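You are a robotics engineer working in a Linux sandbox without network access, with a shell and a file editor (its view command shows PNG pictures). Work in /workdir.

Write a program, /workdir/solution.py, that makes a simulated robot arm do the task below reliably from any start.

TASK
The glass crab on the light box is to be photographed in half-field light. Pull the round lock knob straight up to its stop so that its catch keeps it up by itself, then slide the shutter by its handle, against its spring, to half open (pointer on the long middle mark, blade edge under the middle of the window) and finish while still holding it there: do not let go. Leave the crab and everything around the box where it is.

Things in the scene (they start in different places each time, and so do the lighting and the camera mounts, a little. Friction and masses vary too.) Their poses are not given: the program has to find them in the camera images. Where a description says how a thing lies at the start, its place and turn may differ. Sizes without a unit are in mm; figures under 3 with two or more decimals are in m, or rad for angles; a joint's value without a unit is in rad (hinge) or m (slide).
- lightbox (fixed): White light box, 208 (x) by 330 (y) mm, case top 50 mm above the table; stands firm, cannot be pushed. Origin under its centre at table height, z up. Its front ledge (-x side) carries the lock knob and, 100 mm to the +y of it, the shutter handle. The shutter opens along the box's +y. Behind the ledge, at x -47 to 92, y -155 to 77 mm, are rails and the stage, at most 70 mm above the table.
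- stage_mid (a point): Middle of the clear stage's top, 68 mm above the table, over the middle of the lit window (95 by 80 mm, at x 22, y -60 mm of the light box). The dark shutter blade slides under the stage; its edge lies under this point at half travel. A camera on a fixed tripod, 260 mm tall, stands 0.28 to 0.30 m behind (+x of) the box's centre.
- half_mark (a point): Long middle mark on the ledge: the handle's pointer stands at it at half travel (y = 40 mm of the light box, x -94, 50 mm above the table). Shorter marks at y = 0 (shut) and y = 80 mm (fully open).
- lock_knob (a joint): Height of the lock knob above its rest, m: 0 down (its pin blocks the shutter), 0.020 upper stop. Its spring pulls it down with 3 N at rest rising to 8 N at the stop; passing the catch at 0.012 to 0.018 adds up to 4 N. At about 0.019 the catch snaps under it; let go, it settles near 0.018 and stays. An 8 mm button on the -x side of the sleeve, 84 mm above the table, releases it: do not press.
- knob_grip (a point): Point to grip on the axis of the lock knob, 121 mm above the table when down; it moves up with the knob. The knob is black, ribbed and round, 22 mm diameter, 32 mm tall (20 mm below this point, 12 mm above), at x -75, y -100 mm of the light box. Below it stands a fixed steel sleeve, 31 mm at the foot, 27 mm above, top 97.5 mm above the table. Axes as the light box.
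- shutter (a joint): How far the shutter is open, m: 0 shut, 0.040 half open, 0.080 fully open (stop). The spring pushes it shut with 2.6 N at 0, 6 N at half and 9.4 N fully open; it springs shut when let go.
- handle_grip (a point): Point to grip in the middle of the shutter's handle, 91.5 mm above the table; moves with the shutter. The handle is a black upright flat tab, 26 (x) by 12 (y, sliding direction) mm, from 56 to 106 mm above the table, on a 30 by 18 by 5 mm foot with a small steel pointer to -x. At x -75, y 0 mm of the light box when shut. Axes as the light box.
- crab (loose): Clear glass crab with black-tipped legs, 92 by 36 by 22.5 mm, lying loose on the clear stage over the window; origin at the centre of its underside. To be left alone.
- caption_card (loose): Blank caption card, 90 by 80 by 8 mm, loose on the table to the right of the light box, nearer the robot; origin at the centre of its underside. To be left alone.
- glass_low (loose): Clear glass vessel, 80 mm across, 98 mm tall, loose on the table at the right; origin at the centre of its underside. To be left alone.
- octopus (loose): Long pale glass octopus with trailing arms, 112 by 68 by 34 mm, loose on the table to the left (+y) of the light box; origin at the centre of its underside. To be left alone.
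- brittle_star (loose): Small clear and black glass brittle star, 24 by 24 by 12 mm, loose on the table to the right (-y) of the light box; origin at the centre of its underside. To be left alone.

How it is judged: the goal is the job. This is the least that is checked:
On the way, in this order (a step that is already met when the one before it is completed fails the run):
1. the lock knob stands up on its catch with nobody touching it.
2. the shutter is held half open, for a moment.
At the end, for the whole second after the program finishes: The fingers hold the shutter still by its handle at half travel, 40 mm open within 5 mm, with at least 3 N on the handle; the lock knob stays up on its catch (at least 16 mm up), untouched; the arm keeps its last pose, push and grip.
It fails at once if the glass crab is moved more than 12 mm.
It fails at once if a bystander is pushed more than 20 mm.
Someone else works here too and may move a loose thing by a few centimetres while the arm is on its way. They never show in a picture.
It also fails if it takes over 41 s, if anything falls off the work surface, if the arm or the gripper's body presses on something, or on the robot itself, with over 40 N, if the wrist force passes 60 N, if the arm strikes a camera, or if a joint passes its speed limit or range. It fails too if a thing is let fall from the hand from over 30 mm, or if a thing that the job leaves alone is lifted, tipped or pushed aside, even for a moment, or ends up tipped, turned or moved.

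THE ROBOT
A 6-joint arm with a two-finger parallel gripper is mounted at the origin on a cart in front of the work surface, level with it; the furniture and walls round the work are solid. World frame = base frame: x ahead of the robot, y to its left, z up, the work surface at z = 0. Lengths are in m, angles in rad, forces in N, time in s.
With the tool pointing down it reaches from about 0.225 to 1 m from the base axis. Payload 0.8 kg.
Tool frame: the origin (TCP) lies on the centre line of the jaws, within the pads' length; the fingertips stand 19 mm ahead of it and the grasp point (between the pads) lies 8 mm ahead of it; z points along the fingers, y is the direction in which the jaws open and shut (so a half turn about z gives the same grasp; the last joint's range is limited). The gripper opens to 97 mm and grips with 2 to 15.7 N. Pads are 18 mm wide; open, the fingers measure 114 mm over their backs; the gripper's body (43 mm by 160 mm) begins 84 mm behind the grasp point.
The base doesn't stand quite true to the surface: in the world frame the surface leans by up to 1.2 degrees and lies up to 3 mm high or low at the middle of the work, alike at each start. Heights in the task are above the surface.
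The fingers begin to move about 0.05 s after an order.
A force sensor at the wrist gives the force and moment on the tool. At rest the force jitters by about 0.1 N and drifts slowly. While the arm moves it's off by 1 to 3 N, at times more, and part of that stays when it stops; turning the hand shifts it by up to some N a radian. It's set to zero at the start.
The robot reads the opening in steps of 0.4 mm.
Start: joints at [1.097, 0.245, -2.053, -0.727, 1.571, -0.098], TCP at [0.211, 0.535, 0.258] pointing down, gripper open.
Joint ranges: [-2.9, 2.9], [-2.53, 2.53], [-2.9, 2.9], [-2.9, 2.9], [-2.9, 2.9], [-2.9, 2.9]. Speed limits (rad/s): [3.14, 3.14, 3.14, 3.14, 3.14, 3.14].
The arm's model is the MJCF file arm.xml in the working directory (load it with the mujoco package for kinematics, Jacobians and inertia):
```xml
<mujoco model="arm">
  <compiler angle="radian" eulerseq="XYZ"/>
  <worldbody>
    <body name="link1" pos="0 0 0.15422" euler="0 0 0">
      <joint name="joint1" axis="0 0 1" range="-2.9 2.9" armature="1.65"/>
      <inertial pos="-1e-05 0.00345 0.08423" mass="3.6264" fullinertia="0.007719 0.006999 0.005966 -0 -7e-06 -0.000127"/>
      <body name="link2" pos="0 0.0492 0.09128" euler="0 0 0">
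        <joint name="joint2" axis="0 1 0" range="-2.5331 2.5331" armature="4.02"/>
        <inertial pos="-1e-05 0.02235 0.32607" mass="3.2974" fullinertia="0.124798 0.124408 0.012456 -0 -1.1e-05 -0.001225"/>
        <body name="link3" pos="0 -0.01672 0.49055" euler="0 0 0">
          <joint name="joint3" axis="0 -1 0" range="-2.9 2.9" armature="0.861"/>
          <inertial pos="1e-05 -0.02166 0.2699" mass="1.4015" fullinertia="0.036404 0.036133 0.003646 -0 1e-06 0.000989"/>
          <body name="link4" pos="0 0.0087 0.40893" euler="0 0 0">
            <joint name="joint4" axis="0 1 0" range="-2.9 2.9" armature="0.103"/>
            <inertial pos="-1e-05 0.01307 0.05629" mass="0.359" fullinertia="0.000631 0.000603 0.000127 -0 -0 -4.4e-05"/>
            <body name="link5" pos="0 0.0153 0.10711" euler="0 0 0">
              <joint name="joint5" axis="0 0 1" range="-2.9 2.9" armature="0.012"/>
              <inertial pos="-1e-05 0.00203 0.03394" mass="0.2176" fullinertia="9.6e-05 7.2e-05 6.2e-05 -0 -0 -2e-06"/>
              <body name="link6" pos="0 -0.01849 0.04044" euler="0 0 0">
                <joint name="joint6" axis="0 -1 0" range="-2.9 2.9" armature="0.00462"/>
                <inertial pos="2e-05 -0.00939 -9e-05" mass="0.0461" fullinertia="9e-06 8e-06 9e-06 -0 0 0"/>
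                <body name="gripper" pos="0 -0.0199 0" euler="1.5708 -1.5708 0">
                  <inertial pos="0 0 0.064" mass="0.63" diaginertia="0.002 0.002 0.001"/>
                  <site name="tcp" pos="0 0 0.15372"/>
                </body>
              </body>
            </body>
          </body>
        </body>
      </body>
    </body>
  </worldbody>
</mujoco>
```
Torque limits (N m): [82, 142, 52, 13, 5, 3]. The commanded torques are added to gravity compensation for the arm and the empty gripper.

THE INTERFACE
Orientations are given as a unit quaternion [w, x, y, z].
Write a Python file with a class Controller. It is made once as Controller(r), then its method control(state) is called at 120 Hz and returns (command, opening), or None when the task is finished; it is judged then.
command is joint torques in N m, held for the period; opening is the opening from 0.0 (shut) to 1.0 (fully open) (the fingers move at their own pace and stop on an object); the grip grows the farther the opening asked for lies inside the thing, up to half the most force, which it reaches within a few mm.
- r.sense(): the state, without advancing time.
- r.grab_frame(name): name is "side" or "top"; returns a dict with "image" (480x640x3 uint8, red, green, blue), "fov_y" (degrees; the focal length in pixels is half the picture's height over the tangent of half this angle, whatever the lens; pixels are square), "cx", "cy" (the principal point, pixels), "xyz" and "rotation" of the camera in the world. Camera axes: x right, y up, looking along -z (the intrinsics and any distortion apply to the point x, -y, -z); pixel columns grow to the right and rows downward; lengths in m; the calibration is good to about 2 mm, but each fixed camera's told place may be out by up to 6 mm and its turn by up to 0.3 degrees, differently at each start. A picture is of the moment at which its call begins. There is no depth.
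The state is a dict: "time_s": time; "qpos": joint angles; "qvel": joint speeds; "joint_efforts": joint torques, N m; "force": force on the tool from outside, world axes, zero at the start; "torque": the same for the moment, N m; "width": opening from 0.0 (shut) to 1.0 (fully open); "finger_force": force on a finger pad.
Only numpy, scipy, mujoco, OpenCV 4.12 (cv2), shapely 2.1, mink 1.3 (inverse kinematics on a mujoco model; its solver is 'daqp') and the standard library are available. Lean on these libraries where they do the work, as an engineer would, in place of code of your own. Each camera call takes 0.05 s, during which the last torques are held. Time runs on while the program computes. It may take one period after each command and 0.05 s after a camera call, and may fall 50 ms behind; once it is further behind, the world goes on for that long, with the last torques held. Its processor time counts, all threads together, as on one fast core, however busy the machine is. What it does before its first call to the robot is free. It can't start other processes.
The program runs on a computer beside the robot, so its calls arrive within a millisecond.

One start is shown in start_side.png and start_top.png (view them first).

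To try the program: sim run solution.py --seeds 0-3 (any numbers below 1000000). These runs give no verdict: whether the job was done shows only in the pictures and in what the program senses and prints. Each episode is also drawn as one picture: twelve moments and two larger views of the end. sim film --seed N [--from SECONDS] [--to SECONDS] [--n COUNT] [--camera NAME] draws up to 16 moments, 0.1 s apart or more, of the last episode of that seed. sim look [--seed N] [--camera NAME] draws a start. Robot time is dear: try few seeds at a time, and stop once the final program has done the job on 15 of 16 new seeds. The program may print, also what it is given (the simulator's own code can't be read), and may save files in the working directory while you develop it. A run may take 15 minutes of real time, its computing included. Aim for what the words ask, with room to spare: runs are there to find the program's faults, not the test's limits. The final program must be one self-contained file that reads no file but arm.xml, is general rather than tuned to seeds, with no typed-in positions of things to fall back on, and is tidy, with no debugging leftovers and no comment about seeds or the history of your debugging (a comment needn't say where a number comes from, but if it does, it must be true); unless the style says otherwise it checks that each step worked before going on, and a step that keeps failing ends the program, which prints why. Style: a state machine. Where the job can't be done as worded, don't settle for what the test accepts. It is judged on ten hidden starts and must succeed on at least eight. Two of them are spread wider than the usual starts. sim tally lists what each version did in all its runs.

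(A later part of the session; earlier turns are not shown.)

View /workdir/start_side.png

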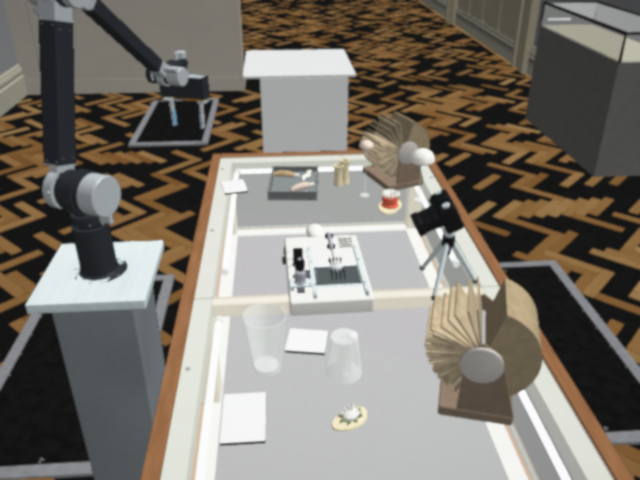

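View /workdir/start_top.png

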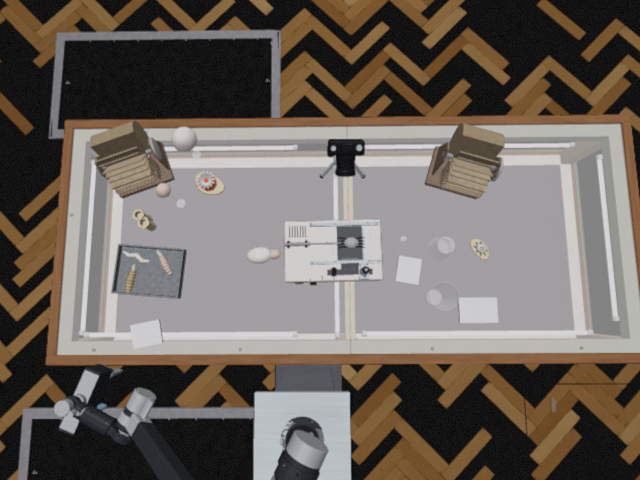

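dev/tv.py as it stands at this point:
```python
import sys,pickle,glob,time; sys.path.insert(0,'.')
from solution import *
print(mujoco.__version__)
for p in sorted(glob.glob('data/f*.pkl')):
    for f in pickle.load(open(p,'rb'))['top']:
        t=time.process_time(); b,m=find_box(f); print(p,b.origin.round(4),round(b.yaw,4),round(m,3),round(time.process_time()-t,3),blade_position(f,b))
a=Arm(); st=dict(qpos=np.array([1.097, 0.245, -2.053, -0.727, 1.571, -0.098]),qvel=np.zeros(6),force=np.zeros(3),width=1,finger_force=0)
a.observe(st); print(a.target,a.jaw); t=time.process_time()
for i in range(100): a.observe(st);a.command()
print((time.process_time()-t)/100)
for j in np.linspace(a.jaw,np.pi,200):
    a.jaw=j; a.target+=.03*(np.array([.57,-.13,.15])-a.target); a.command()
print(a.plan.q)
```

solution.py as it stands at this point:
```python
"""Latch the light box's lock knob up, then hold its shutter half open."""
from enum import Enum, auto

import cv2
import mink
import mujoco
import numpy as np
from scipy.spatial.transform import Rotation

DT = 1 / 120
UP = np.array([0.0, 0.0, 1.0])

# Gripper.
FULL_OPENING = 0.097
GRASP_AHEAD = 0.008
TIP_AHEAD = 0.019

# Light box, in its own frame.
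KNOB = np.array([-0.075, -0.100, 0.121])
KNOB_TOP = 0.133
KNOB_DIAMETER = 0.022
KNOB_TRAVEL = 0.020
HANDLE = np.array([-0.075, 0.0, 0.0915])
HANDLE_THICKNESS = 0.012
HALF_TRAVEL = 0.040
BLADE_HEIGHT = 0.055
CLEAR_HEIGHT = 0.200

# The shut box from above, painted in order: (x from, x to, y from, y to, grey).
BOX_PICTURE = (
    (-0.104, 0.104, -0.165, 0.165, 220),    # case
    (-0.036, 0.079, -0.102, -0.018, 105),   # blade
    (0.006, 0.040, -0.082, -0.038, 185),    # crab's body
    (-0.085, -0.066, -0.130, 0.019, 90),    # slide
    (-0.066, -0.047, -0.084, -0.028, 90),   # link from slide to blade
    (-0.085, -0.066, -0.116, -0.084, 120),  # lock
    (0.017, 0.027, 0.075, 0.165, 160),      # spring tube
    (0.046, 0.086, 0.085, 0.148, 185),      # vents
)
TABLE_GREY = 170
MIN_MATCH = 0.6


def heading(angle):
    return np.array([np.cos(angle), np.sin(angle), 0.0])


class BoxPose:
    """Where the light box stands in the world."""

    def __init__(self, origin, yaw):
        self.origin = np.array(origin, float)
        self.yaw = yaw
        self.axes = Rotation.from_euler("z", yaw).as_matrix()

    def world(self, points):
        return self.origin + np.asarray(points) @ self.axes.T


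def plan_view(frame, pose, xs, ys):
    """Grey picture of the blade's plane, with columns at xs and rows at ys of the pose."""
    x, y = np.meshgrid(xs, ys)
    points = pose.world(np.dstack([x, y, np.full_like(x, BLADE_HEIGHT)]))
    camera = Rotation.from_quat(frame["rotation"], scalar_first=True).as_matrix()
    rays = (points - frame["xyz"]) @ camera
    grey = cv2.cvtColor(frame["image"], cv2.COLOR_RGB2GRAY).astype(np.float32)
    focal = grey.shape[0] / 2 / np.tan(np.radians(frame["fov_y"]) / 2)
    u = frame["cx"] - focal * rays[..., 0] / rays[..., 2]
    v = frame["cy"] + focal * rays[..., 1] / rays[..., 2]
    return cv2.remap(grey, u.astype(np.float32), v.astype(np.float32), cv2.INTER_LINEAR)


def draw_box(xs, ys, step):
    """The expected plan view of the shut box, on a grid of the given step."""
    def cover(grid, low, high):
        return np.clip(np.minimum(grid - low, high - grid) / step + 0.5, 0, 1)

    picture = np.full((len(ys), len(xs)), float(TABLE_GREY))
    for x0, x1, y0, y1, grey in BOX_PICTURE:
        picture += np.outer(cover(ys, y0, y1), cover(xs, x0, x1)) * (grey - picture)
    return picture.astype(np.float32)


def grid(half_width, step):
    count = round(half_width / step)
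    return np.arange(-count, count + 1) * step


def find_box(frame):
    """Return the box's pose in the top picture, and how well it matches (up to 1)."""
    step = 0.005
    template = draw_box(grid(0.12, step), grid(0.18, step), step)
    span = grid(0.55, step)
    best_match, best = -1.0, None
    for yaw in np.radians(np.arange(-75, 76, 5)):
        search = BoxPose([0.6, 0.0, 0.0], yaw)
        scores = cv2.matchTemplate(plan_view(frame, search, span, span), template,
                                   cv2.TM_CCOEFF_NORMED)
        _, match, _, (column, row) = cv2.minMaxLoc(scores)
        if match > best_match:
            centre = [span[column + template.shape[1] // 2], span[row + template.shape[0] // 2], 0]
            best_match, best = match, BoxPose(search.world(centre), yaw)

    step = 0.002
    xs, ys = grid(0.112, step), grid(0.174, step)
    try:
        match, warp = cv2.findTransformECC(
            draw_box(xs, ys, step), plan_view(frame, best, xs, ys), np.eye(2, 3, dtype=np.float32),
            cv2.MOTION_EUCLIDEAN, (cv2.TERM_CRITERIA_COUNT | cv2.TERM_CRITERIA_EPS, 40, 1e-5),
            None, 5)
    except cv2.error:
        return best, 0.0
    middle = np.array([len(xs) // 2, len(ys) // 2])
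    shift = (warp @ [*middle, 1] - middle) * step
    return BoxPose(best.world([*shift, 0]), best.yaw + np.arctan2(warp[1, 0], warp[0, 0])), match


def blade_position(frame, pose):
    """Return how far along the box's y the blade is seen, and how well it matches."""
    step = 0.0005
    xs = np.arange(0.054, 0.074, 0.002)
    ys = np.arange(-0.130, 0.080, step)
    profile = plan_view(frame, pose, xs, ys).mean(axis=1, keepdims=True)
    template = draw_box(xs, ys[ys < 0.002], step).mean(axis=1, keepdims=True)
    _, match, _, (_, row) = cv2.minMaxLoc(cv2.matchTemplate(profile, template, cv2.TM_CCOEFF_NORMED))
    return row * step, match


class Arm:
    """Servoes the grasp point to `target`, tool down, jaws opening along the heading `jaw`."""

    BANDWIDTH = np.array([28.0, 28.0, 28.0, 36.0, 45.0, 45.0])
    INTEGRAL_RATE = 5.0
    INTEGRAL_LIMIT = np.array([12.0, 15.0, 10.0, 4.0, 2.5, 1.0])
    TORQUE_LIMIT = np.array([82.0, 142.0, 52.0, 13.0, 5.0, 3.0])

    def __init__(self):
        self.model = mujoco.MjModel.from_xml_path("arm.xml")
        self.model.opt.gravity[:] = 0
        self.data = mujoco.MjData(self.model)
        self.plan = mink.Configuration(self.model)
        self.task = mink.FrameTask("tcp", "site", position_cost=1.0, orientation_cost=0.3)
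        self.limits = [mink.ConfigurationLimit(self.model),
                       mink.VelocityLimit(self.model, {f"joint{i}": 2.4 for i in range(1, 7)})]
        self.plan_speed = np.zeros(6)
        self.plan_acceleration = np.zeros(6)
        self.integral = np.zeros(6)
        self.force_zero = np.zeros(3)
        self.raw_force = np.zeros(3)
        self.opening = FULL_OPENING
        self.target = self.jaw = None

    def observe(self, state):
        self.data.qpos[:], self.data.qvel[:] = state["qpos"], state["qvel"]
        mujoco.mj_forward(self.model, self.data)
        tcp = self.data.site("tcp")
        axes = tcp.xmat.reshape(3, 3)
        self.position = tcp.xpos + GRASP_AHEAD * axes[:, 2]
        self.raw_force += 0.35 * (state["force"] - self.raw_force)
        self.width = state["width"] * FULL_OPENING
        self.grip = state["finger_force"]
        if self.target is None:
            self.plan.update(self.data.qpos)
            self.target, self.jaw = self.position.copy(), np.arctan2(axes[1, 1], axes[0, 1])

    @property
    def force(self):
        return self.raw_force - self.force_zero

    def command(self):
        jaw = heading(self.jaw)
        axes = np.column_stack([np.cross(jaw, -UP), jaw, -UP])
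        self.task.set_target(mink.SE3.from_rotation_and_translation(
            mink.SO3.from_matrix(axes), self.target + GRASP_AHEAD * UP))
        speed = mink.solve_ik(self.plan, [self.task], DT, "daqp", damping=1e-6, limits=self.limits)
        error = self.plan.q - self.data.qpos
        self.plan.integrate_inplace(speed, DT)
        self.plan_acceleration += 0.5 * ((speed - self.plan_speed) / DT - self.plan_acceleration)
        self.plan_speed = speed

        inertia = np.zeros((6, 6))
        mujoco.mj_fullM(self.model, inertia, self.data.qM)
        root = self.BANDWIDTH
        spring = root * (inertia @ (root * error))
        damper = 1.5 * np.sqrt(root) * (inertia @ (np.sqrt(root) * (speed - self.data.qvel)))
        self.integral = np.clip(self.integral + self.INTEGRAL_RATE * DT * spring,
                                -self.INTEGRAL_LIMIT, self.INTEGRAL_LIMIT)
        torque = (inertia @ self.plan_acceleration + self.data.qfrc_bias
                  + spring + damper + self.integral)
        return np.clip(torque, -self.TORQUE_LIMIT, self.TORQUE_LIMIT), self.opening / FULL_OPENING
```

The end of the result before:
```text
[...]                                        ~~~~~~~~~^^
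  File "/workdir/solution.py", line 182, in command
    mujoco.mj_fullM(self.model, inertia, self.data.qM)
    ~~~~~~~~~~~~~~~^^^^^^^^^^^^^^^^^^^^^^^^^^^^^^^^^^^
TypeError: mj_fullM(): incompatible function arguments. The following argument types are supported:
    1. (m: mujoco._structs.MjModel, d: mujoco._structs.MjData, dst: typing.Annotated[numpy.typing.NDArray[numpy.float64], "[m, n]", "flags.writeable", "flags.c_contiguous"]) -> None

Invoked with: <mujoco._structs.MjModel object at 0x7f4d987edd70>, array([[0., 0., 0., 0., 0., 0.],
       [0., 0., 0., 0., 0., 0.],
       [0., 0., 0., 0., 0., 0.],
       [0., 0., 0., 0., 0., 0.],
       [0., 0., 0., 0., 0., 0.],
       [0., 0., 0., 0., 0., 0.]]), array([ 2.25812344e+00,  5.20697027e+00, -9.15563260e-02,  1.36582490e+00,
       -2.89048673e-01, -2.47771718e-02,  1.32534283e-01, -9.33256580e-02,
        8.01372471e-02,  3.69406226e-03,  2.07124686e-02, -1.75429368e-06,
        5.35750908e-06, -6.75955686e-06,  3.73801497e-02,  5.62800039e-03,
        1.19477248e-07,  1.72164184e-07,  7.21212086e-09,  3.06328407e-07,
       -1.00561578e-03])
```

```bash
cd /workdir; sed -i 's/mujoco.mj_fullM(self.model, inertia, self.data.qM)/mujoco.mj_fullM(self.model, self.data, inertia)/' solution.py
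cp solution.py dev/base.py
cat >> solution.py <<'E'


class State(Enum):
    LOCATE = auto()
    APPROACH = auto()
    FEEL_HEIGHT = auto()
    FEEL_ACROSS = auto()
    GRIP_KNOB = auto()
    PULL_KNOB = auto()
    RELEASE_KNOB = auto()
    GRIP_HANDLE = auto()
    SLIDE = auto()
    CHECK_SHUTTER = auto()
    DONE = auto()
    FAILED = auto()


class Controller:
    """Each state is a generator that yields once a period and returns the next state."""

    def __init__(self, r):
        self.robot = r
        self.arm = Arm()
        self.box = None
        self.state = State.LOCATE
        self.machine = self.run()

    def control(self, state):
        self.time = state["time_s"]
        self.arm.observe(state)
        next(self.machine, None)
        if self.state in (State.DONE, State.FAILED):
            return None
        return self.arm.command()

    def run(self):
        while self.state not in (State.DONE, State.FAILED):
            print(f"{self.time:5.2f} s  {self.state.name}")
            self.state = yield from getattr(self, self.state.name.lower())()

    def wait(self, seconds):
        for _ in range(round(seconds / DT)):
            yield

    def move(self, goal, seconds, jaw=None):
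        arm = self.arm
        start, start_jaw = arm.target.copy(), arm.jaw
        turn = 0.0 if jaw is None else jaw - start_jaw
        for t in np.linspace(0, 1, round(seconds / DT) + 1)[1:]:
            s = t ** 3 * (10 - 15 * t + 6 * t * t)
            arm.target, arm.jaw = start + s * (goal - start), start_jaw + s * turn
            yield

    def tare(self):
        yield from self.wait(0.15)
        readings = []
        for _ in self.wait(0.1):
            readings.append(self.arm.raw_force.copy())
            yield
        self.arm.force_zero = np.mean(readings, axis=0)

    def jaw_along(self, angle):
        x, y, _ = self.box.world(KNOB)
        neutral = np.arctan2(y, x) - np.pi / 2
        return neutral + (self.box.yaw + angle - neutral + np.pi / 2) % np.pi - np.pi / 2

    def above(self, point):
        return self.box.world([point[0], point[1], CLEAR_HEIGHT])

    def give_way(self, direction):
        push = self.arm.force @ direction
        push -= np.clip(push, -0.4, 0.4)
        self.arm.target = self.arm.target + np.clip(0.006 * push, -0.03, 0.03) * DT * direction

    def centre_on(self, size):
        arm = self.arm
        yield from self.tare()
        across = heading(arm.jaw)
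        while arm.opening > size - 0.008:
            if abs(arm.force @ across) < 3:
                arm.opening -= 0.04 * DT
            self.give_way(across)
            yield
        arm.opening = 0.0
        for _ in self.wait(0.6):
            self.give_way(across)
            yield
        print('centred', arm.width, arm.grip, arm.force, arm.position, arm.target)

    def locate(self):
        frame = self.robot.grab_frame("top")
        self.box, match = find_box(frame)
        self.seen_box = BoxPose(self.box.origin, self.box.yaw)
        self.blade_shut, _ = blade_position(frame, self.box)
        print(self.box.origin, self.box.yaw, match)
        yield
        return State.APPROACH

    def approach(self):
        self.arm.opening = 0.0
        yield from self.move(self.above(KNOB), 2.6, self.jaw_along(0))
        self.arm.opening = 0.065
        yield from self.wait(0.6)
        return State.FEEL_ACROSS

    def feel_across(self):
        arm = self.arm
        yield from self.move(self.box.world(KNOB + 0.003 * UP), 1.0)
        yield from self.centre_on(KNOB_DIAMETER)
        across = heading(arm.jaw)
        self.box.origin += across * ((arm.position - self.box.world(KNOB)) @ across)
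        print(self.box.origin - self.seen_box.origin)
        arm.opening = 0.065
        yield from self.wait(0.5)
        yield from self.move(self.box.world(KNOB + 0.003 * UP), 1.2, self.jaw_along(np.pi / 2))
        yield from self.centre_on(KNOB_DIAMETER)
        across = heading(arm.jaw)
        self.box.origin += across * ((arm.position - self.box.world(KNOB)) @ across)
        print(self.box.origin - self.seen_box.origin)
        arm.opening = 0.04
        yield from self.wait(0.4)
        return State.FEEL_HEIGHT

    def feel_height(self):
        arm = self.arm
        yield from self.move(self.box.world(KNOB + 0.036 * UP), 0.7)
        arm.opening = 0.004
        yield from self.wait(0.5)
        yield from self.tare()
        while arm.force[2] < 2.5 and arm.position[2] > 0.13:
            arm.target = arm.target - 0.012 * DT * UP
            yield
        self.box.origin[2] = arm.position[2] - (TIP_AHEAD - GRASP_AHEAD) - KNOB_TOP
        print('z', self.box.origin[2])
        yield from self.move(arm.target + 0.005 * UP, 0.3)
        arm.opening = 0.04
        yield from self.wait(0.5)
        return State.GRIP_KNOB

    def grip_knob(self):
        yield from self.move(self.box.world(KNOB - 0.003 * UP), 0.7)
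        yield from self.centre_on(KNOB_DIAMETER)
        return State.PULL_KNOB

    def pull_knob(self):
        arm = self.arm
        z0 = arm.position[2]
        while arm.position[2] - z0 < 0.026 and arm.force[2] > -18:
            arm.target = arm.target + 0.012 * DT * UP
            self.give_way(heading(arm.jaw))
            self.give_way(heading(arm.jaw + np.pi / 2))
            yield
        yield from self.wait(0.2)
        while arm.force[2] < -0.5 and arm.position[2] - z0 > 0.01:
            arm.target = arm.target - 0.008 * DT * UP
            yield
        return State.RELEASE_KNOB

    def release_knob(self):
        self.arm.opening = 0.045
        yield from self.wait(0.5)
        yield from self.move(self.above(KNOB), 0.7)
        return State.GRIP_HANDLE

    def grip_handle(self):
        yield from self.move(self.above(HANDLE), 0.9)
        yield from self.move(self.box.world(HANDLE), 1.1)
        yield from self.centre_on(HANDLE_THICKNESS)
        print(self.arm.position - self.box.world(HANDLE), blade_position(self.robot.grab_frame("top"), self.seen_box))
        return State.SLIDE

    def slide(self):
        yield from self.move(self.arm.position + HALF_TRAVEL * self.box.axes[:, 1], 2.0)
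        yield from self.wait(0.8)
        return State.CHECK_SHUTTER

    def check_shutter(self):
        print(self.blade_shut, blade_position(self.robot.grab_frame("top"), self.seen_box), self.arm.force)
        yield from self.wait(0.8)
        return State.DONE
E
cat > dev/mk.py <<'E'
# builds dev/logged.py = solution.py + a logging shell
s=open('solution.py').read()+'''
import pickle as _p, time as _t, os as _o
_C=Controller
class _R:
    def __init__(s,r): s.r=r; s.frames=[]
    def sense(s): return s.r.sense()
    def grab_frame(s,n):
        f=s.r.grab_frame(n); s.frames.append((n,f)); return f
class Controller(_C):
    def __init__(s,r):
        s._r=_R(r); s._l=[]; super().__init__(s._r)
    def control(s,st):
        o=super().control(st); a=s.arm
        s._l.append(dict(st,pos=a.position.copy(),tgt=a.target.copy(),F=a.force.copy(),op=a.opening,S=s.state.value,qr=a.plan.q.copy(),I=a.integral.copy(),jaw=a.jaw))
        if o is None:
            n='data/log_%d.pkl'%(abs(s._r.frames[0][1]['xyz'][0])*1e6)
            _p.dump(dict(log=s._l,frames=s._r.frames,box=(s.box.origin,s.box.yaw)),open(n,'wb')); print(n)
        return o
'''
open('dev/logged.py','w').write(s)
E
cat > dev/plot.py <<'E'
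import pickle,sys,numpy as np,cv2
d=pickle.load(open(sys.argv[1],'rb'));L=d['log'];g=lambda k:np.array([l[k] for l in L])
t=g('time_s');t0,t1=(float(sys.argv[2]),float(sys.argv[3])) if len(sys.argv)>2 else (0,t[-1]); m=(t>=t0)&(t<=t1)
o,y=d['box'];R=np.array([[np.cos(y),-np.sin(y),0],[np.sin(y),np.cos(y),0],[0,0,1]])
P=(g('pos')-o)@R*1e3
rows=[('err mm',(g('pos')-g('tgt'))@R*1e3),('F',g('F')@R),('z',P[:,2:]),('x+75,y',np.clip(P[:,:2]+[75,100],-20,150)),('width,op,grip',np.c_[g('width')*97,g('op')*1e3,g('finger_force')]),('qerr mrad',(g('qr')-g('qpos'))*1e3),('I',g('I'))]
W,H=1500,190;im=np.full((H*len(rows),W+60,3),255,np.uint8);C=[(0,0,220),(0,150,0),(220,0,0),(0,160,200),(180,0,180),(90,90,90)]
for i,(n,Y) in enumerate(rows):
    Y=Y[m];lo,hi=Y.min(),Y.max()+1e-9;py=lambda v:i*H+H-12-(v-lo)/(hi-lo)*(H-24)
    for v in np.linspace(lo,hi,5): cv2.line(im,(60,int(py(v))),(W+60,int(py(v))),(225,)*3);cv2.putText(im,'%.1f'%v,(2,int(py(v))+4),0,.4,(0,0,0))
    for k in range(Y.shape[1]): cv2.polylines(im,[np.c_[60+(t[m]-t0)/(t1-t0)*W,py(Y[:,k])].astype(np.int32)],False,C[k],1,cv2.LINE_AA)
    cv2.putText(im,n,(70,i*H+25),0,.6,(0,0,0))
for s in np.arange(np.ceil(t0),t1): x=int(60+(s-t0)/(t1-t0)*W);cv2.putText(im,'%d'%s,(x,im.shape[0]-2),0,.4,(0,0,0));im[::4,x]=180
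cv2.imwrite('pics/plot.png',im)
E
python dev/tv.py | tail -3; python dev/mk.py; sim run dev/logged.py --seeds 0
```

```text
[0.21068123 0.53476166 0.24941099] -0.3758000417570249
0.00019100556000000156
[ 0.19238753  0.60294942 -1.92597509  0.02541706  0.46818905 -2.9       ]
seed 0: ran (29.77 s, 0.56 s of it while the program computed)
  peaks (forces smoothed over 0.04 s; joint_speed as a share of its limit): {'wrist_N': 19.45, 'joint_speed': 0.78}
  printed:
     0.00 s  LOCATE
    [ 0.63010403 -0.08414706  0.        ] -0.27318165095294084 0.9270480395812362
     0.27 s  APPROACH
     3.47 s  FEEL_ACROSS
    centred 0.021698425849212926 7.863619898271281 [-0.30037428 -1.23480705 -3.57008401] [ 0.52799602 -0.15928421  0.12399499] [ 0.5279127 -0.1593655  0.124    ]
    [-0.00293675  0.00082284  0.        ]
    centred 0.021698425849212926 7.837510361132445 [-1.11002531 -0.16131504 -1.85274132] [ 0.52650169 -0.16329581  0.12374759] [ 0.52685707 -0.16334916  0.124     ]
    [-0.00406052 -0.00318796  0.        ]
    11.03 s  FEEL_HEIGHT
    z -0.0023196383801739606
    14.57 s  GRIP_KNOB
    centred 0.02206006628003314 7.841445207595825 [ 0.22975006 -0.24563695  0.02029439] [ 0.52686556 -0.16334101  0.1156056 ] [ 0.52683999 -0.16341013  0.11568036]
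    16.77 s  PULL_KNOB
    19.33 s  RELEASE_KNOB
    20.53 s  GRIP_HANDLE
    centred 0.012295774647887324 7.841864079236984 [ 0.94331851 -1.6862957  -1.1370515 ] [ 0.55389083 -0.06676352  0.08901782] [ 0.55375052 -0.06736508  0.08918036]
    [ 6.61226773e-05  3.36765882e-04 -1.62545941e-04] (0.0005, 0.9850722551345825)
    24.42 s  SLIDE
    27.27 s  CHECK_SHUTTER
    0.0005 (0.041, 0.9399773478507996) [-10.57471858  -4.10015471  14.32610877]
    data/log_479725.pkl
seed 0 drawn, picture: /workdir/pics/film_5_0.png
1 run
```

```bash
cd /workdir; python dev/plot.py data/log_479725.pkl
```

View /workdir/pics/plot.png

View /workdir/pics/film_5_0.png

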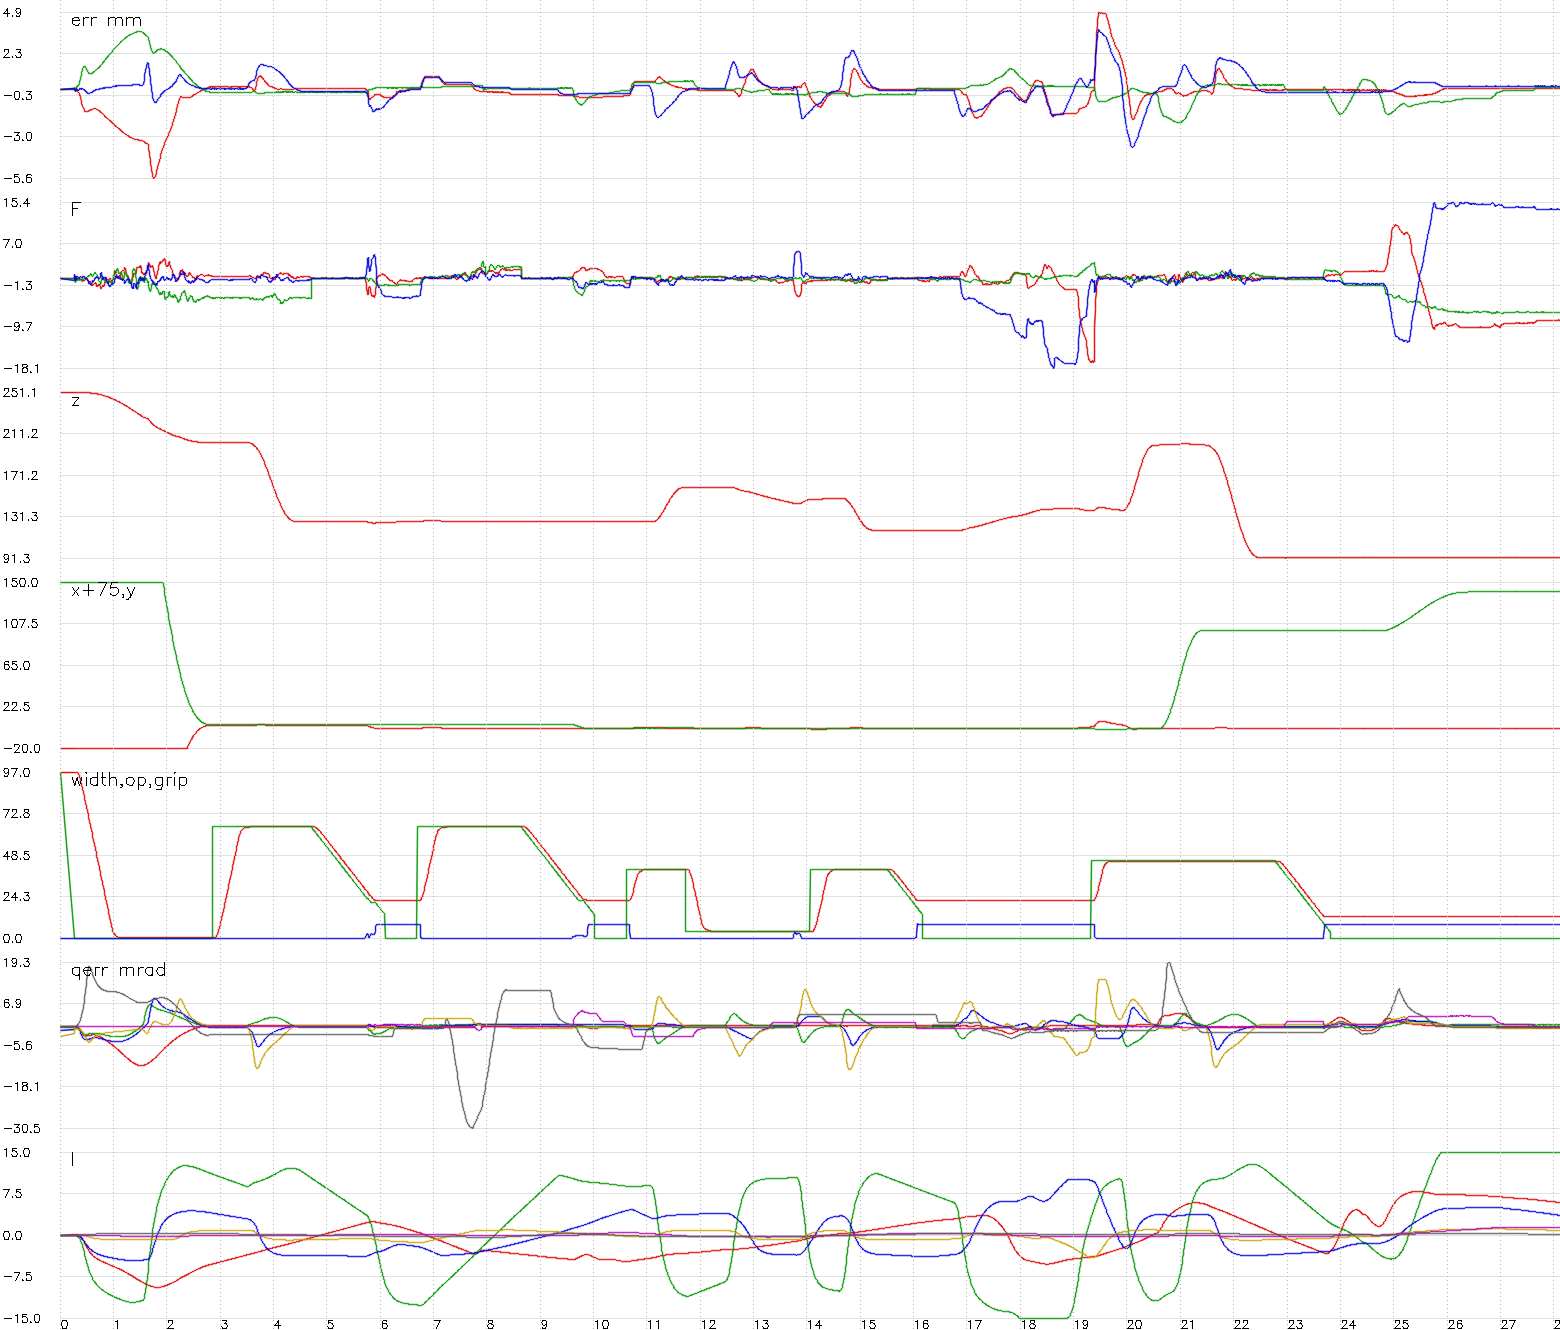

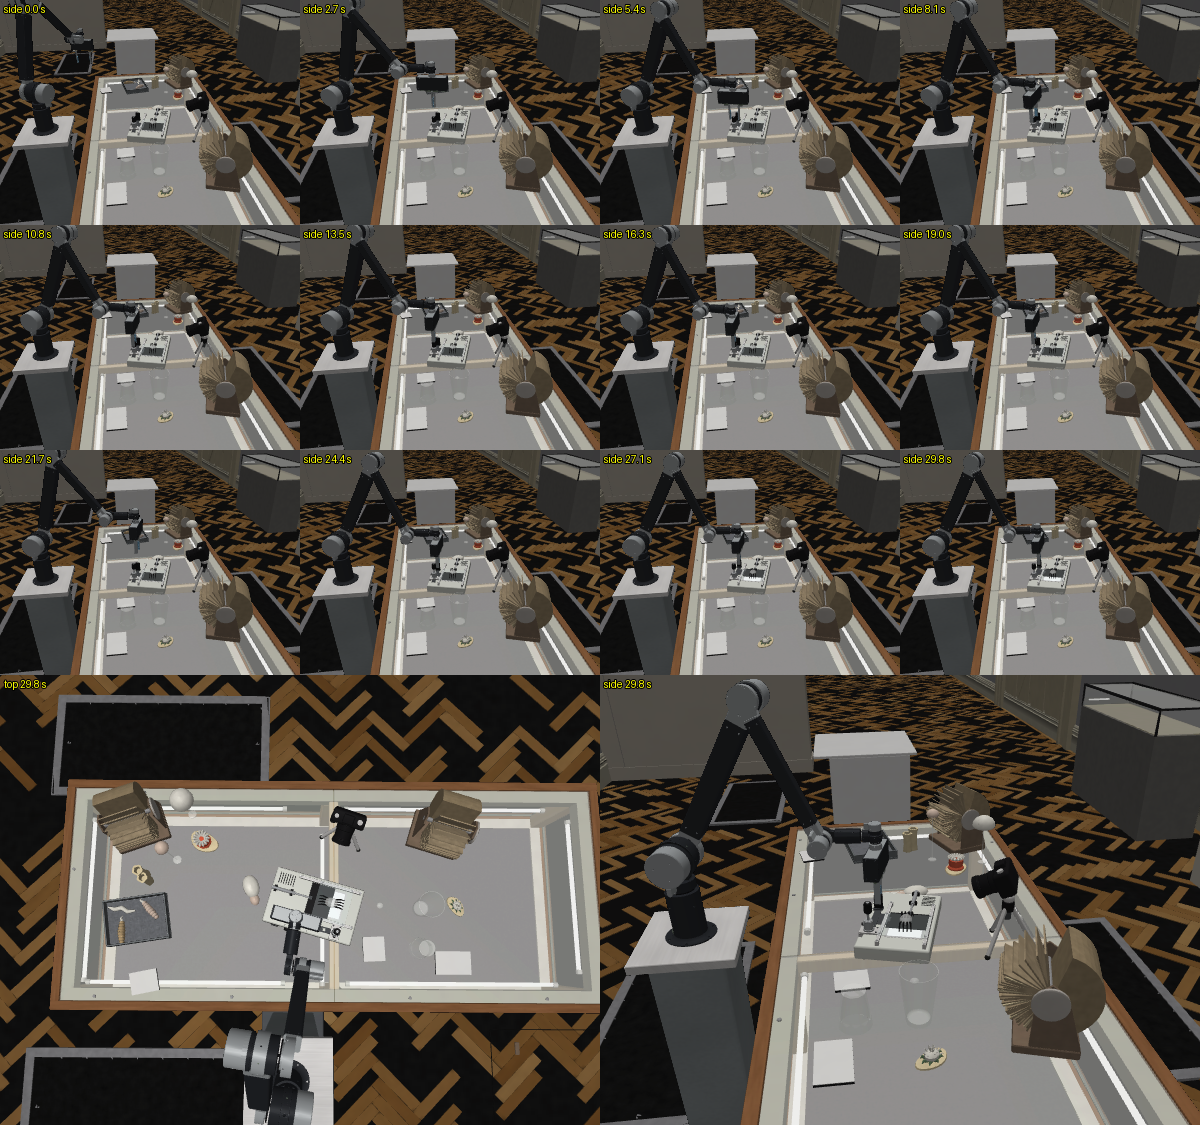

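```bash
cd /workdir; cat > dev/fr.py <<'E'
import pickle,sys,numpy as np,mujoco
from scipy.signal import savgol_filter as sg
d=pickle.load(open(sys.argv[1],'rb'));L=d['log'][3:];g=lambda k:np.array([l[k] for l in L])
m=mujoco.MjModel.from_xml_path('arm.xml');D=mujoco.MjData(m)
q,v,tau=g('qpos'),sg(g('qvel'),11,2,axis=0),g('joint_efforts');a=sg(g('qvel'),15,2,deriv=1,delta=1/120,axis=0)
r=[];G=[]
for i in range(len(q)):
    D.qpos[:]=q[i];D.qvel[:]=v[i];D.qacc[:]=a[i];mujoco.mj_inverse(m,D);r.append(tau[i]-D.qfrc_inverse);G.append(D.qfrc_bias.copy())
r=np.array(r);G=np.array(G);free=g('finger_force')<.01
for j in range(6):
    k=free&(abs(v[:,j])>.015)
    if k.sum()<5: print(j,'none');continue
    A=np.c_[np.sign(v[k,j]),v[k,j],np.ones(k.sum())];c=np.linalg.lstsq(A,r[k,j],rcond=None)[0];print(j,k.sum(),c.round(3),(r[k,j]-A@c).std().round(3),G[k,j].mean().round(1))
    for lo,hi in((.004,.015),(.015,.04),(.04,.1),(.1,.3),(.3,3)):
        print('   ',lo,[ (round(np.median(r[kk,j]),2) if (kk:=free&(s*v[:,j]>lo)&(s*v[:,j]<hi)).sum()>3 else None) for s in(1,-1)])
print('qvel noise',g('qvel')[540:600].std(0), q[540:600].std(0))
E
python dev/fr.py data/log_479725.pkl | sed 's/np.float64//g'; python dev/plot.py data/log_479725.pkl 16 20.5
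```

View /workdir/pics/plot.png

```text
0 374 [ 4.689  3.706 -0.174] 0.338 0.0
    0.004 [(4.45), (-4.95)]
    0.015 [(4.67), (-5.05)]
    0.04 [(4.75), (-5.05)]
    0.1 [(5.21), (-5.52)]
    0.3 [(5.83), (-8.1)]
1 888 [10.259  6.907  0.124] 0.494 -13.7
    0.004 [(10.4), (-9.91)]
    0.015 [(10.55), (-10.07)]
    0.04 [(10.79), (-10.5)]
    0.1 [(11.8), (-11.44)]
    0.3 [(13.0), (-12.54)]
2 672 [3.596 2.326 0.128] 0.169 6.5
    0.004 [(3.79), (-3.43)]
    0.015 [(3.81), (-3.47)]
    0.04 [(3.9), (-3.59)]
    0.1 [(4.12), (-3.76)]
    0.3 [(4.55), (-4.51)]
3 862 [ 0.843  0.242 -0.02 ] 0.051 -1.5
    0.004 [(0.82), (-0.87)]
    0.015 [(0.82), (-0.87)]
    0.04 [(0.84), (-0.88)]
    0.1 [(0.87), (-0.9)]
    0.3 [(0.94), (-0.97)]
4 28 [ 0.358 -1.115  0.012] 0.02 0.0
    0.004 [(0.12), (-0.31)]
    0.015 [(0.34), (-0.32)]
    0.04 [(0.31), None]
    0.1 [None, None]
    0.3 [None, None]
5 528 [ 0.229  0.044 -0.   ] 0.014 -0.0
    0.004 [(0.23), (-0.22)]
    0.015 [(0.23), (-0.23)]
    0.04 [(0.24), (-0.23)]
    0.1 [(0.23), (-0.24)]
    0.3 [(0.26), (-0.3)]
qvel noise [0.00192852 0.00162335 0.00141833 0.0014065  0.00170629 0.00173134] [6.42137668e-06 6.33159211e-06 7.72031051e-06 6.17847167e-06
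 7.05834071e-06 5.30668202e-06]
```

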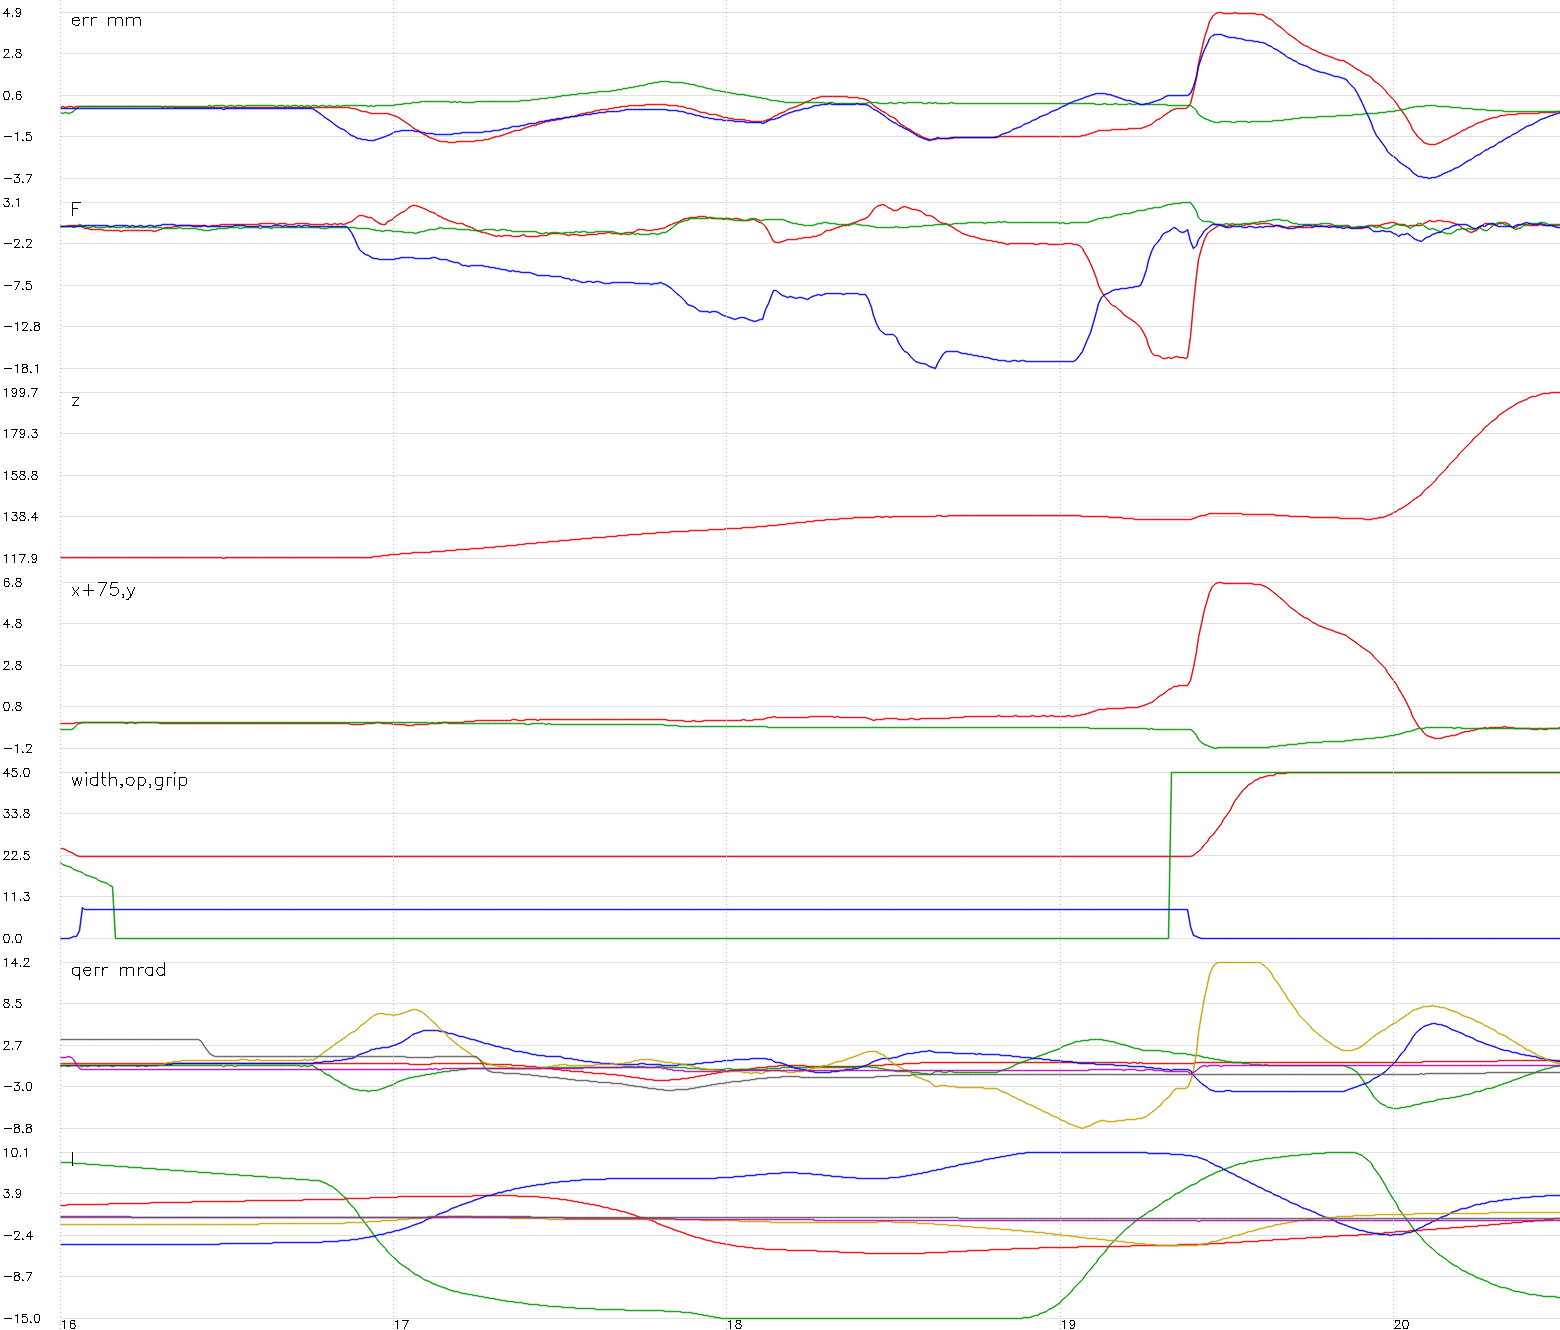

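```bash
cd /workdir; python - <<'E'
s=open('dev/base.py').read()
s=s.replace('''"""Latch the light box's lock knob up, then hold its shutter half open."""
''','''"""Latch the light box's lock knob up, then hold its shutter half open.

The top camera finds the box to about a centimetre. Closing the jaws on the round knob, first
along the box's x and then along its y, removes that error. The wrist force tells when the knob
is at its stop and whether the catch carries it, and the camera confirms the shutter's travel.
"""
from collections import Counter
''')
a=s.index('# Gripper.');b=s.index('# The shut box from above')
s=s[:a]+'''MAX_TRIES = 3
TIME_LIMIT = 39.0

# Gripper.
FULL_OPENING = 0.097
SEARCH_OPENING = 0.075
CLEAR_OPENING = 0.045
GRASP_AHEAD = 0.008
CLOSING_SPEED = 0.04
FIRM_GRIP = 5.0

# Light box, in its own frame.
KNOB = np.array([-0.075, -0.100, 0.119])
KNOB_DIAMETER = 0.022
KNOB_TRAVEL = 0.020
HANDLE = np.array([-0.075, 0.0, 0.0915])
HANDLE_THICKNESS = 0.012
HALF_TRAVEL = 0.040
BLADE_HEIGHT = 0.055
CLEAR_HEIGHT = 0.200

# Wrist forces.
BUMP_FORCE = 10.0
KNOB_STOP_FORCE = 15.0
KNOB_SLACK_FORCE = 2.0
SHUTTER_JAM_FORCE = 18.0
SHUTTER_HOLD_FORCE = 3.0

'''+s[b:]
s=s.replace("UP = np.array([0.0, 0.0, 1.0])\n\nMAX","UP = np.array([0.0, 0.0, 1.0])\nMAX")
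s=s.replace('''    INTEGRAL_RATE = 5.0
    INTEGRAL_LIMIT = np.array([12.0, 15.0, 10.0, 4.0, 2.5, 1.0])
''','''    DRY_FRICTION = np.array([4.0, 8.7, 3.1, 0.72, 0.27, 0.19])
    VISCOUS_FRICTION = np.array([3.5, 6.5, 2.2, 0.24, 0.05, 0.04])
    INTEGRAL_RATE = 4.0
    INTEGRAL_LEAK = 0.4
    INTEGRAL_LIMIT = np.array([10.0, 14.0, 9.0, 3.0, 2.5, 0.3])
''')
a=s.index('        root = self.BANDWIDTH');b=s.index('        return np.clip(torque')
s=s[:a]+'''        rate, root = self.BANDWIDTH, np.sqrt(self.BANDWIDTH)
        spring = rate * (inertia @ (rate * error))
        damper = 1.5 * root * (inertia @ (root * (speed - self.data.qvel)))
        friction = self.DRY_FRICTION * np.tanh(speed / 0.004) + self.VISCOUS_FRICTION * speed
        self.integral += (self.INTEGRAL_RATE * spring - self.INTEGRAL_LEAK * self.integral) * DT
        self.integral = np.clip(self.integral, -self.INTEGRAL_LIMIT, self.INTEGRAL_LIMIT)
        torque = (inertia @ self.plan_acceleration + self.data.qfrc_bias + friction
                  + spring + damper + self.integral)
'''+s[b:]
s=s.replace('''    def command(self):
''','''    def holds(self, size, tolerance=0.003):
        return abs(self.width - size) < tolerance and self.grip > FIRM_GRIP

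    def give_way(self, *directions):
        """Let the target drift with the outside force along each direction, for one period."""
        for direction in directions:
            push = self.force @ direction
            push -= np.clip(push, -0.5, 0.5)
            self.target = self.target + np.clip(0.003 * push, -0.02, 0.02) * DT * direction

    def command(self):
''')
s+='''

class State(Enum):
    LOCATE = auto()
    FEEL_KNOB = auto()
    GRIP_KNOB = auto()
    PULL_KNOB = auto()
    RELEASE_KNOB = auto()
    GRIP_HANDLE = auto()
    SLIDE_SHUTTER = auto()
    CHECK_SHUTTER = auto()
    DONE = auto()
    FAILED = auto()


class StepFailed(Exception):
    """A state's check did not pass; `resume` is where to try again, if not in the same state."""

    def __init__(self, why, resume=None):
        super().__init__(why)
        self.resume = resume


class Controller:
    """Each state is a generator that yields once a period and returns the next state."""

    def __init__(self, r):
        self.robot = r
        self.arm = Arm()
        self.seen_box = None      # the box as the top camera places it
        self.box = None           # the same, corrected by touch
        self.blade_shut = None    # the blade's place in the picture when shut
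        self.handle_shut = None   # the grasp point on the handle when shut
        self.time = 0.0
        self.state = State.LOCATE
        self.failures = Counter()
        self.machine = self.run()

    def control(self, state):
        self.time = state["time_s"]
        self.arm.observe(state)
        if self.time > TIME_LIMIT:
            print(f"Giving up: out of time in {self.state.name}")
            return None
        next(self.machine, None)
        if self.state in (State.DONE, State.FAILED):
            return None
        return self.arm.command()

    def run(self):
        steps = {
            State.LOCATE: self.locate,
            State.FEEL_KNOB: self.feel_knob,
            State.GRIP_KNOB: self.grip_knob,
            State.PULL_KNOB: self.pull_knob,
            State.RELEASE_KNOB: self.release_knob,
            State.GRIP_HANDLE: self.grip_handle,
            State.SLIDE_SHUTTER: self.slide_shutter,
            State.CHECK_SHUTTER: self.check_shutter,
        }
        while self.state in steps:
            try:
                self.state = yield from steps[self.state]()
            except StepFailed as failure:
                self.report(f"failed: {failure}")
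                self.failures[self.state] += 1
                yield from self.back_off()
                if self.failures[self.state] < MAX_TRIES:
                    self.state = failure.resume or self.state
                else:
                    print(f"Giving up: {self.state.name} failed {MAX_TRIES} times ({failure})")
                    self.state = State.FAILED

    def report(self, text):
        print(f"{self.time:5.1f} s {self.state.name}: {text}")

    # States.

    def locate(self):
        frame = self.robot.grab_frame("top")
        pose, match = find_box(frame)
        yield
        if match < MIN_MATCH:
            raise StepFailed(f"no light box in the top picture (match {match:.2f})")
        self.seen_box, self.box = pose, BoxPose(pose.origin, pose.yaw)
        self.blade_shut, _ = blade_position(frame, pose)
        self.report(f"box at {pose.origin[:2].round(3)}, turned {np.degrees(pose.yaw):.1f} deg, "
                    f"match {match:.2f}")
        return State.FEEL_KNOB

    def feel_knob(self):
        """Find the knob along the box's x; after a miss, try to either side."""
        aside = np.array([0.0, (0.0, 0.014, -0.014)[self.failures[State.FEEL_KNOB]], 0.0])
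        yield from self.reach(KNOB + aside, self.jaw_along(0.0), SEARCH_OPENING)
        yield from self.centre_on(KNOB_DIAMETER)
        if not self.arm.holds(KNOB_DIAMETER, tolerance=0.008):
            raise StepFailed(f"jaws closed to {self.arm.width * 1000:.1f} mm, not on the knob")
        self.correct_box(KNOB)
        yield from self.open_to(SEARCH_OPENING)
        return State.GRIP_KNOB

    def grip_knob(self):
        yield from self.reach(KNOB, self.jaw_along(np.pi / 2), SEARCH_OPENING)
        yield from self.centre_on(KNOB_DIAMETER)
        if not self.arm.holds(KNOB_DIAMETER):
            raise StepFailed(f"jaws closed to {self.arm.width * 1000:.1f} mm, not on the knob",
                             State.FEEL_KNOB)
        self.correct_box(KNOB)
        return State.PULL_KNOB

    def pull_knob(self):
        """Pull to the stop, then ease off: if the catch has snapped, it takes the load at once."""
        arm = self.arm
        rest = arm.position[2]
        while -arm.force[2] < KNOB_STOP_FORCE and arm.target[2] < rest + KNOB_TRAVEL + 0.012:
            yield from self.creep_vertically(0.012)
        top, pull = arm.position[2], -arm.force[2]
        while -arm.force[2] > KNOB_SLACK_FORCE and arm.target[2] > rest:
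            yield from self.creep_vertically(-0.008)
        rise, sag = top - rest, top - arm.position[2]
        result = f"pulled {rise * 1000:.1f} mm with {pull:.1f} N, slack {sag * 1000:.1f} mm lower"
        if not arm.holds(KNOB_DIAMETER) or rise < KNOB_TRAVEL - 0.002 or sag > 0.005:
            raise StepFailed(f"knob not on its catch: {result}", State.GRIP_KNOB)
        self.report(result)
        return State.RELEASE_KNOB

    def release_knob(self):
        yield from self.open_to(CLEAR_OPENING)
        if self.arm.width < KNOB_DIAMETER + 0.010:
            raise StepFailed("jaws did not open")
        return State.GRIP_HANDLE

    def grip_handle(self):
        yield from self.reach(HANDLE, self.jaw_along(np.pi / 2), CLEAR_OPENING)
        yield from self.centre_on(HANDLE_THICKNESS)
        if not self.arm.holds(HANDLE_THICKNESS):
            raise StepFailed(f"jaws closed to {self.arm.width * 1000:.1f} mm, not on the handle")
        self.handle_shut = self.arm.position.copy()
        return State.SLIDE_SHUTTER

    def slide_shutter(self):
        if not (yield from self.slide_by(HALF_TRAVEL, 2.2)):
            yield from self.shut_shutter()
            raise StepFailed("the shutter is blocked", State.GRIP_KNOB)
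        return State.CHECK_SHUTTER

    def check_shutter(self):
        """Trim the travel until the blade is at half; the joints stand in if it is hidden."""
        arm = self.arm
        for _ in range(MAX_TRIES):
            yield from self.slide_by(0.0, 0.7)
            yield from self.wait(0.3)
            blade, match = blade_position(self.robot.grab_frame("top"), self.seen_box)
            yield
            seen, felt = blade - self.blade_shut, self.handle_travel()
            push = -arm.force @ self.box.axes[:, 1]
            self.report(f"open {felt * 1000:.1f} mm by the joints, {seen * 1000:.1f} mm by the "
                        f"camera (match {match:.2f}), pushing {push:.1f} N")
            error = HALF_TRAVEL - (seen if match > MIN_BLADE_MATCH else felt)
            if not arm.holds(HANDLE_THICKNESS) or abs(error) > 0.010:
                break
            if abs(error) > 0.002:
                yield from self.slide_by(error, 0.6)
            elif push > SHUTTER_HOLD_FORCE:
                self.report("holding the shutter half open")
                return State.DONE
        yield from self.shut_shutter()
        raise StepFailed("the shutter is not held at half travel", State.GRIP_HANDLE)

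    # Actions shared by the states.

    def wait(self, seconds):
        for _ in range(round(seconds / DT)):
            yield

    def tare(self):
        yield from self.wait(0.15)
        readings = []
        for _ in self.wait(0.1):
            readings.append(self.arm.raw_force.copy())
            yield
        self.arm.force_zero = np.mean(readings, axis=0)

    def open_to(self, opening):
        self.arm.opening = opening
        for _ in self.wait(1.0):
            if self.arm.width > opening - 0.004:
                return
            yield

    def move(self, goal, jaw, speed, guarded=False):
        """Move in a straight line at a mean speed; a guarded move stops at a bump."""
        arm = self.arm
        start, start_jaw = arm.target, arm.jaw
        seconds = max(0.3, np.sqrt(np.linalg.norm(goal - start) * 5),
                      np.linalg.norm(goal - start) / speed, abs(jaw - start_jaw))
        for share in smooth_ramp(seconds):
            if guarded and np.linalg.norm(arm.force) > BUMP_FORCE:
                arm.target = arm.position.copy()
                raise StepFailed("the fingers bumped into something")
            arm.target = start + share * (goal - start)
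            arm.jaw = start_jaw + share * (jaw - start_jaw)
            yield

    def rise(self):
        x, y, z = self.arm.target
        if z < CLEAR_HEIGHT - 0.001:
            yield from self.move(np.array([x, y, CLEAR_HEIGHT]), self.arm.jaw, 0.12)

    def reach(self, point, jaw, opening):
        """Bring the open jaws round a point of the box, from above unless they are there."""
        goal = self.box.world(point)
        self.arm.opening = opening
        if np.linalg.norm(goal - self.arm.target) > 0.02:
            yield from self.rise()
            yield from self.move(np.array([*goal[:2], CLEAR_HEIGHT]), jaw, 0.28)
        yield from self.tare()
        yield from self.move(goal, jaw, 0.08, guarded=True)

    def centre_on(self, size):
        """Close slowly on something fixed, giving way so that it ends up midway in the jaws."""
        arm = self.arm
        across = heading(arm.jaw)
        yield from self.tare()
        for _ in self.wait(4.0):
            if arm.opening < size - 0.008:
                break
            if abs(arm.force @ across) < 3.0:
                arm.opening -= CLOSING_SPEED * DT
            arm.give_way(across)
            yield
        arm.opening = 0.0
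        for _ in self.wait(0.6):
            arm.give_way(*self.box.axes.T)
            yield

    def creep_vertically(self, speed):
        self.arm.target = self.arm.target + speed * DT * UP
        self.arm.give_way(*self.box.axes.T[:2])
        yield

    def slide_by(self, distance, seconds):
        """Carry the handle along the box's y, giving way sideways; False if it jams."""
        arm = self.arm
        sideways, along, up = self.box.axes.T
        for share in np.diff(smooth_ramp(seconds), prepend=0.0):
            if -np.sign(distance) * (arm.force @ along) > SHUTTER_JAM_FORCE:
                return False
            arm.target = arm.target + share * distance * along
            arm.give_way(sideways, up)
            yield
        return True

    def shut_shutter(self):
        yield from self.slide_by((self.handle_shut - self.arm.target) @ self.box.axes[:, 1], 1.2)

    def back_off(self):
        yield from self.open_to(max(self.arm.opening, CLEAR_OPENING))
        yield from self.rise()

    # Geometry.

    def jaw_along(self, angle):
        """Heading of the jaws along a direction of the box, with the last joint least turned."""
        x, y, _ = self.box.world(KNOB)
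        neutral = np.arctan2(y, x) - np.pi / 2
        return neutral + (self.box.yaw + angle - neutral + np.pi / 2) % np.pi - np.pi / 2

    def correct_box(self, gripped_point):
        across = heading(self.arm.jaw)
        shift = (self.arm.position - self.box.world(gripped_point)) @ across
        self.box.origin += shift * across
        self.report(f"touch moves the box by {shift * 1000:.1f} mm")

    def handle_travel(self):
        return (self.arm.position - self.handle_shut) @ self.box.axes[:, 1]
'''
s=s.replace("MIN_MATCH = 0.6\n","MIN_BOX_MATCH = 0.7\nMIN_BLADE_MATCH = 0.85\n").replace("match < MIN_MATCH","match < MIN_BOX_MATCH")
s=s.replace('''class BoxPose:''','''def smooth_ramp(seconds):
    """Minimum-jerk progress up to 1, one value a period."""
    t = np.linspace(0, 1, round(seconds / DT) + 1)[1:]
    return t ** 3 * (10 - 15 * t + 6 * t ** 2)


class BoxPose:''')
open('solution.py','w').write(s)
E
python dev/mk.py; sim run dev/logged.py --seeds 1-2
```

```text
seed 1: ran (25.65 s, 0.23 s of it while the program computed)
  peaks (forces smoothed over 0.04 s; joint_speed as a share of its limit): {'wrist_N': 13.72, 'joint_speed': 0.6}
  printed:
      0.2 s LOCATE: box at [ 0.653 -0.013], turned 23.7 deg, match 0.91
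      6.7 s FEEL_KNOB: touch moves the box by 0.1 mm
     12.1 s GRIP_KNOB: touch moves the box by 11.4 mm
     14.4 s PULL_KNOB: pulled 20.3 mm with 15.2 N, slack 1.9 mm lower
     22.6 s CHECK_SHUTTER: open 38.0 mm by the joints, 38.0 mm by the camera (match 0.94), pushing 6.0 N
     24.3 s CHECK_SHUTTER: open 40.1 mm by the joints, 40.0 mm by the camera (match 0.93), pushing 6.0 N
     24.3 s CHECK_SHUTTER: holding the shutter half open
    data/log_479446.pkl
seed 2: ran (23.77 s, 0.24 s of it while the program computed)
  peaks (forces smoothed over 0.04 s; joint_speed as a share of its limit): {'wrist_N': 14.64, 'joint_speed': 0.6}
  printed:
      0.1 s LOCATE: box at [ 0.685 -0.031], turned 3.6 deg, match 0.91
      7.0 s FEEL_KNOB: touch moves the box by 6.3 mm
     11.9 s GRIP_KNOB: touch moves the box by 4.1 mm
     14.1 s PULL_KNOB: pulled 20.3 mm with 15.6 N, slack 2.0 mm lower
     22.3 s CHECK_SHUTTER: open 38.2 mm by the joints, 39.0 mm by the camera (match 0.94), pushing 6.2 N
     22.3 s CHECK_SHUTTER: holding the shutter half open
    data/log_466068.pkl
seed 1 drawn, picture: /workdir/pics/film_7_1.png
seed 2 drawn, picture: /workdir/pics/film_7_2.png
2 run
```

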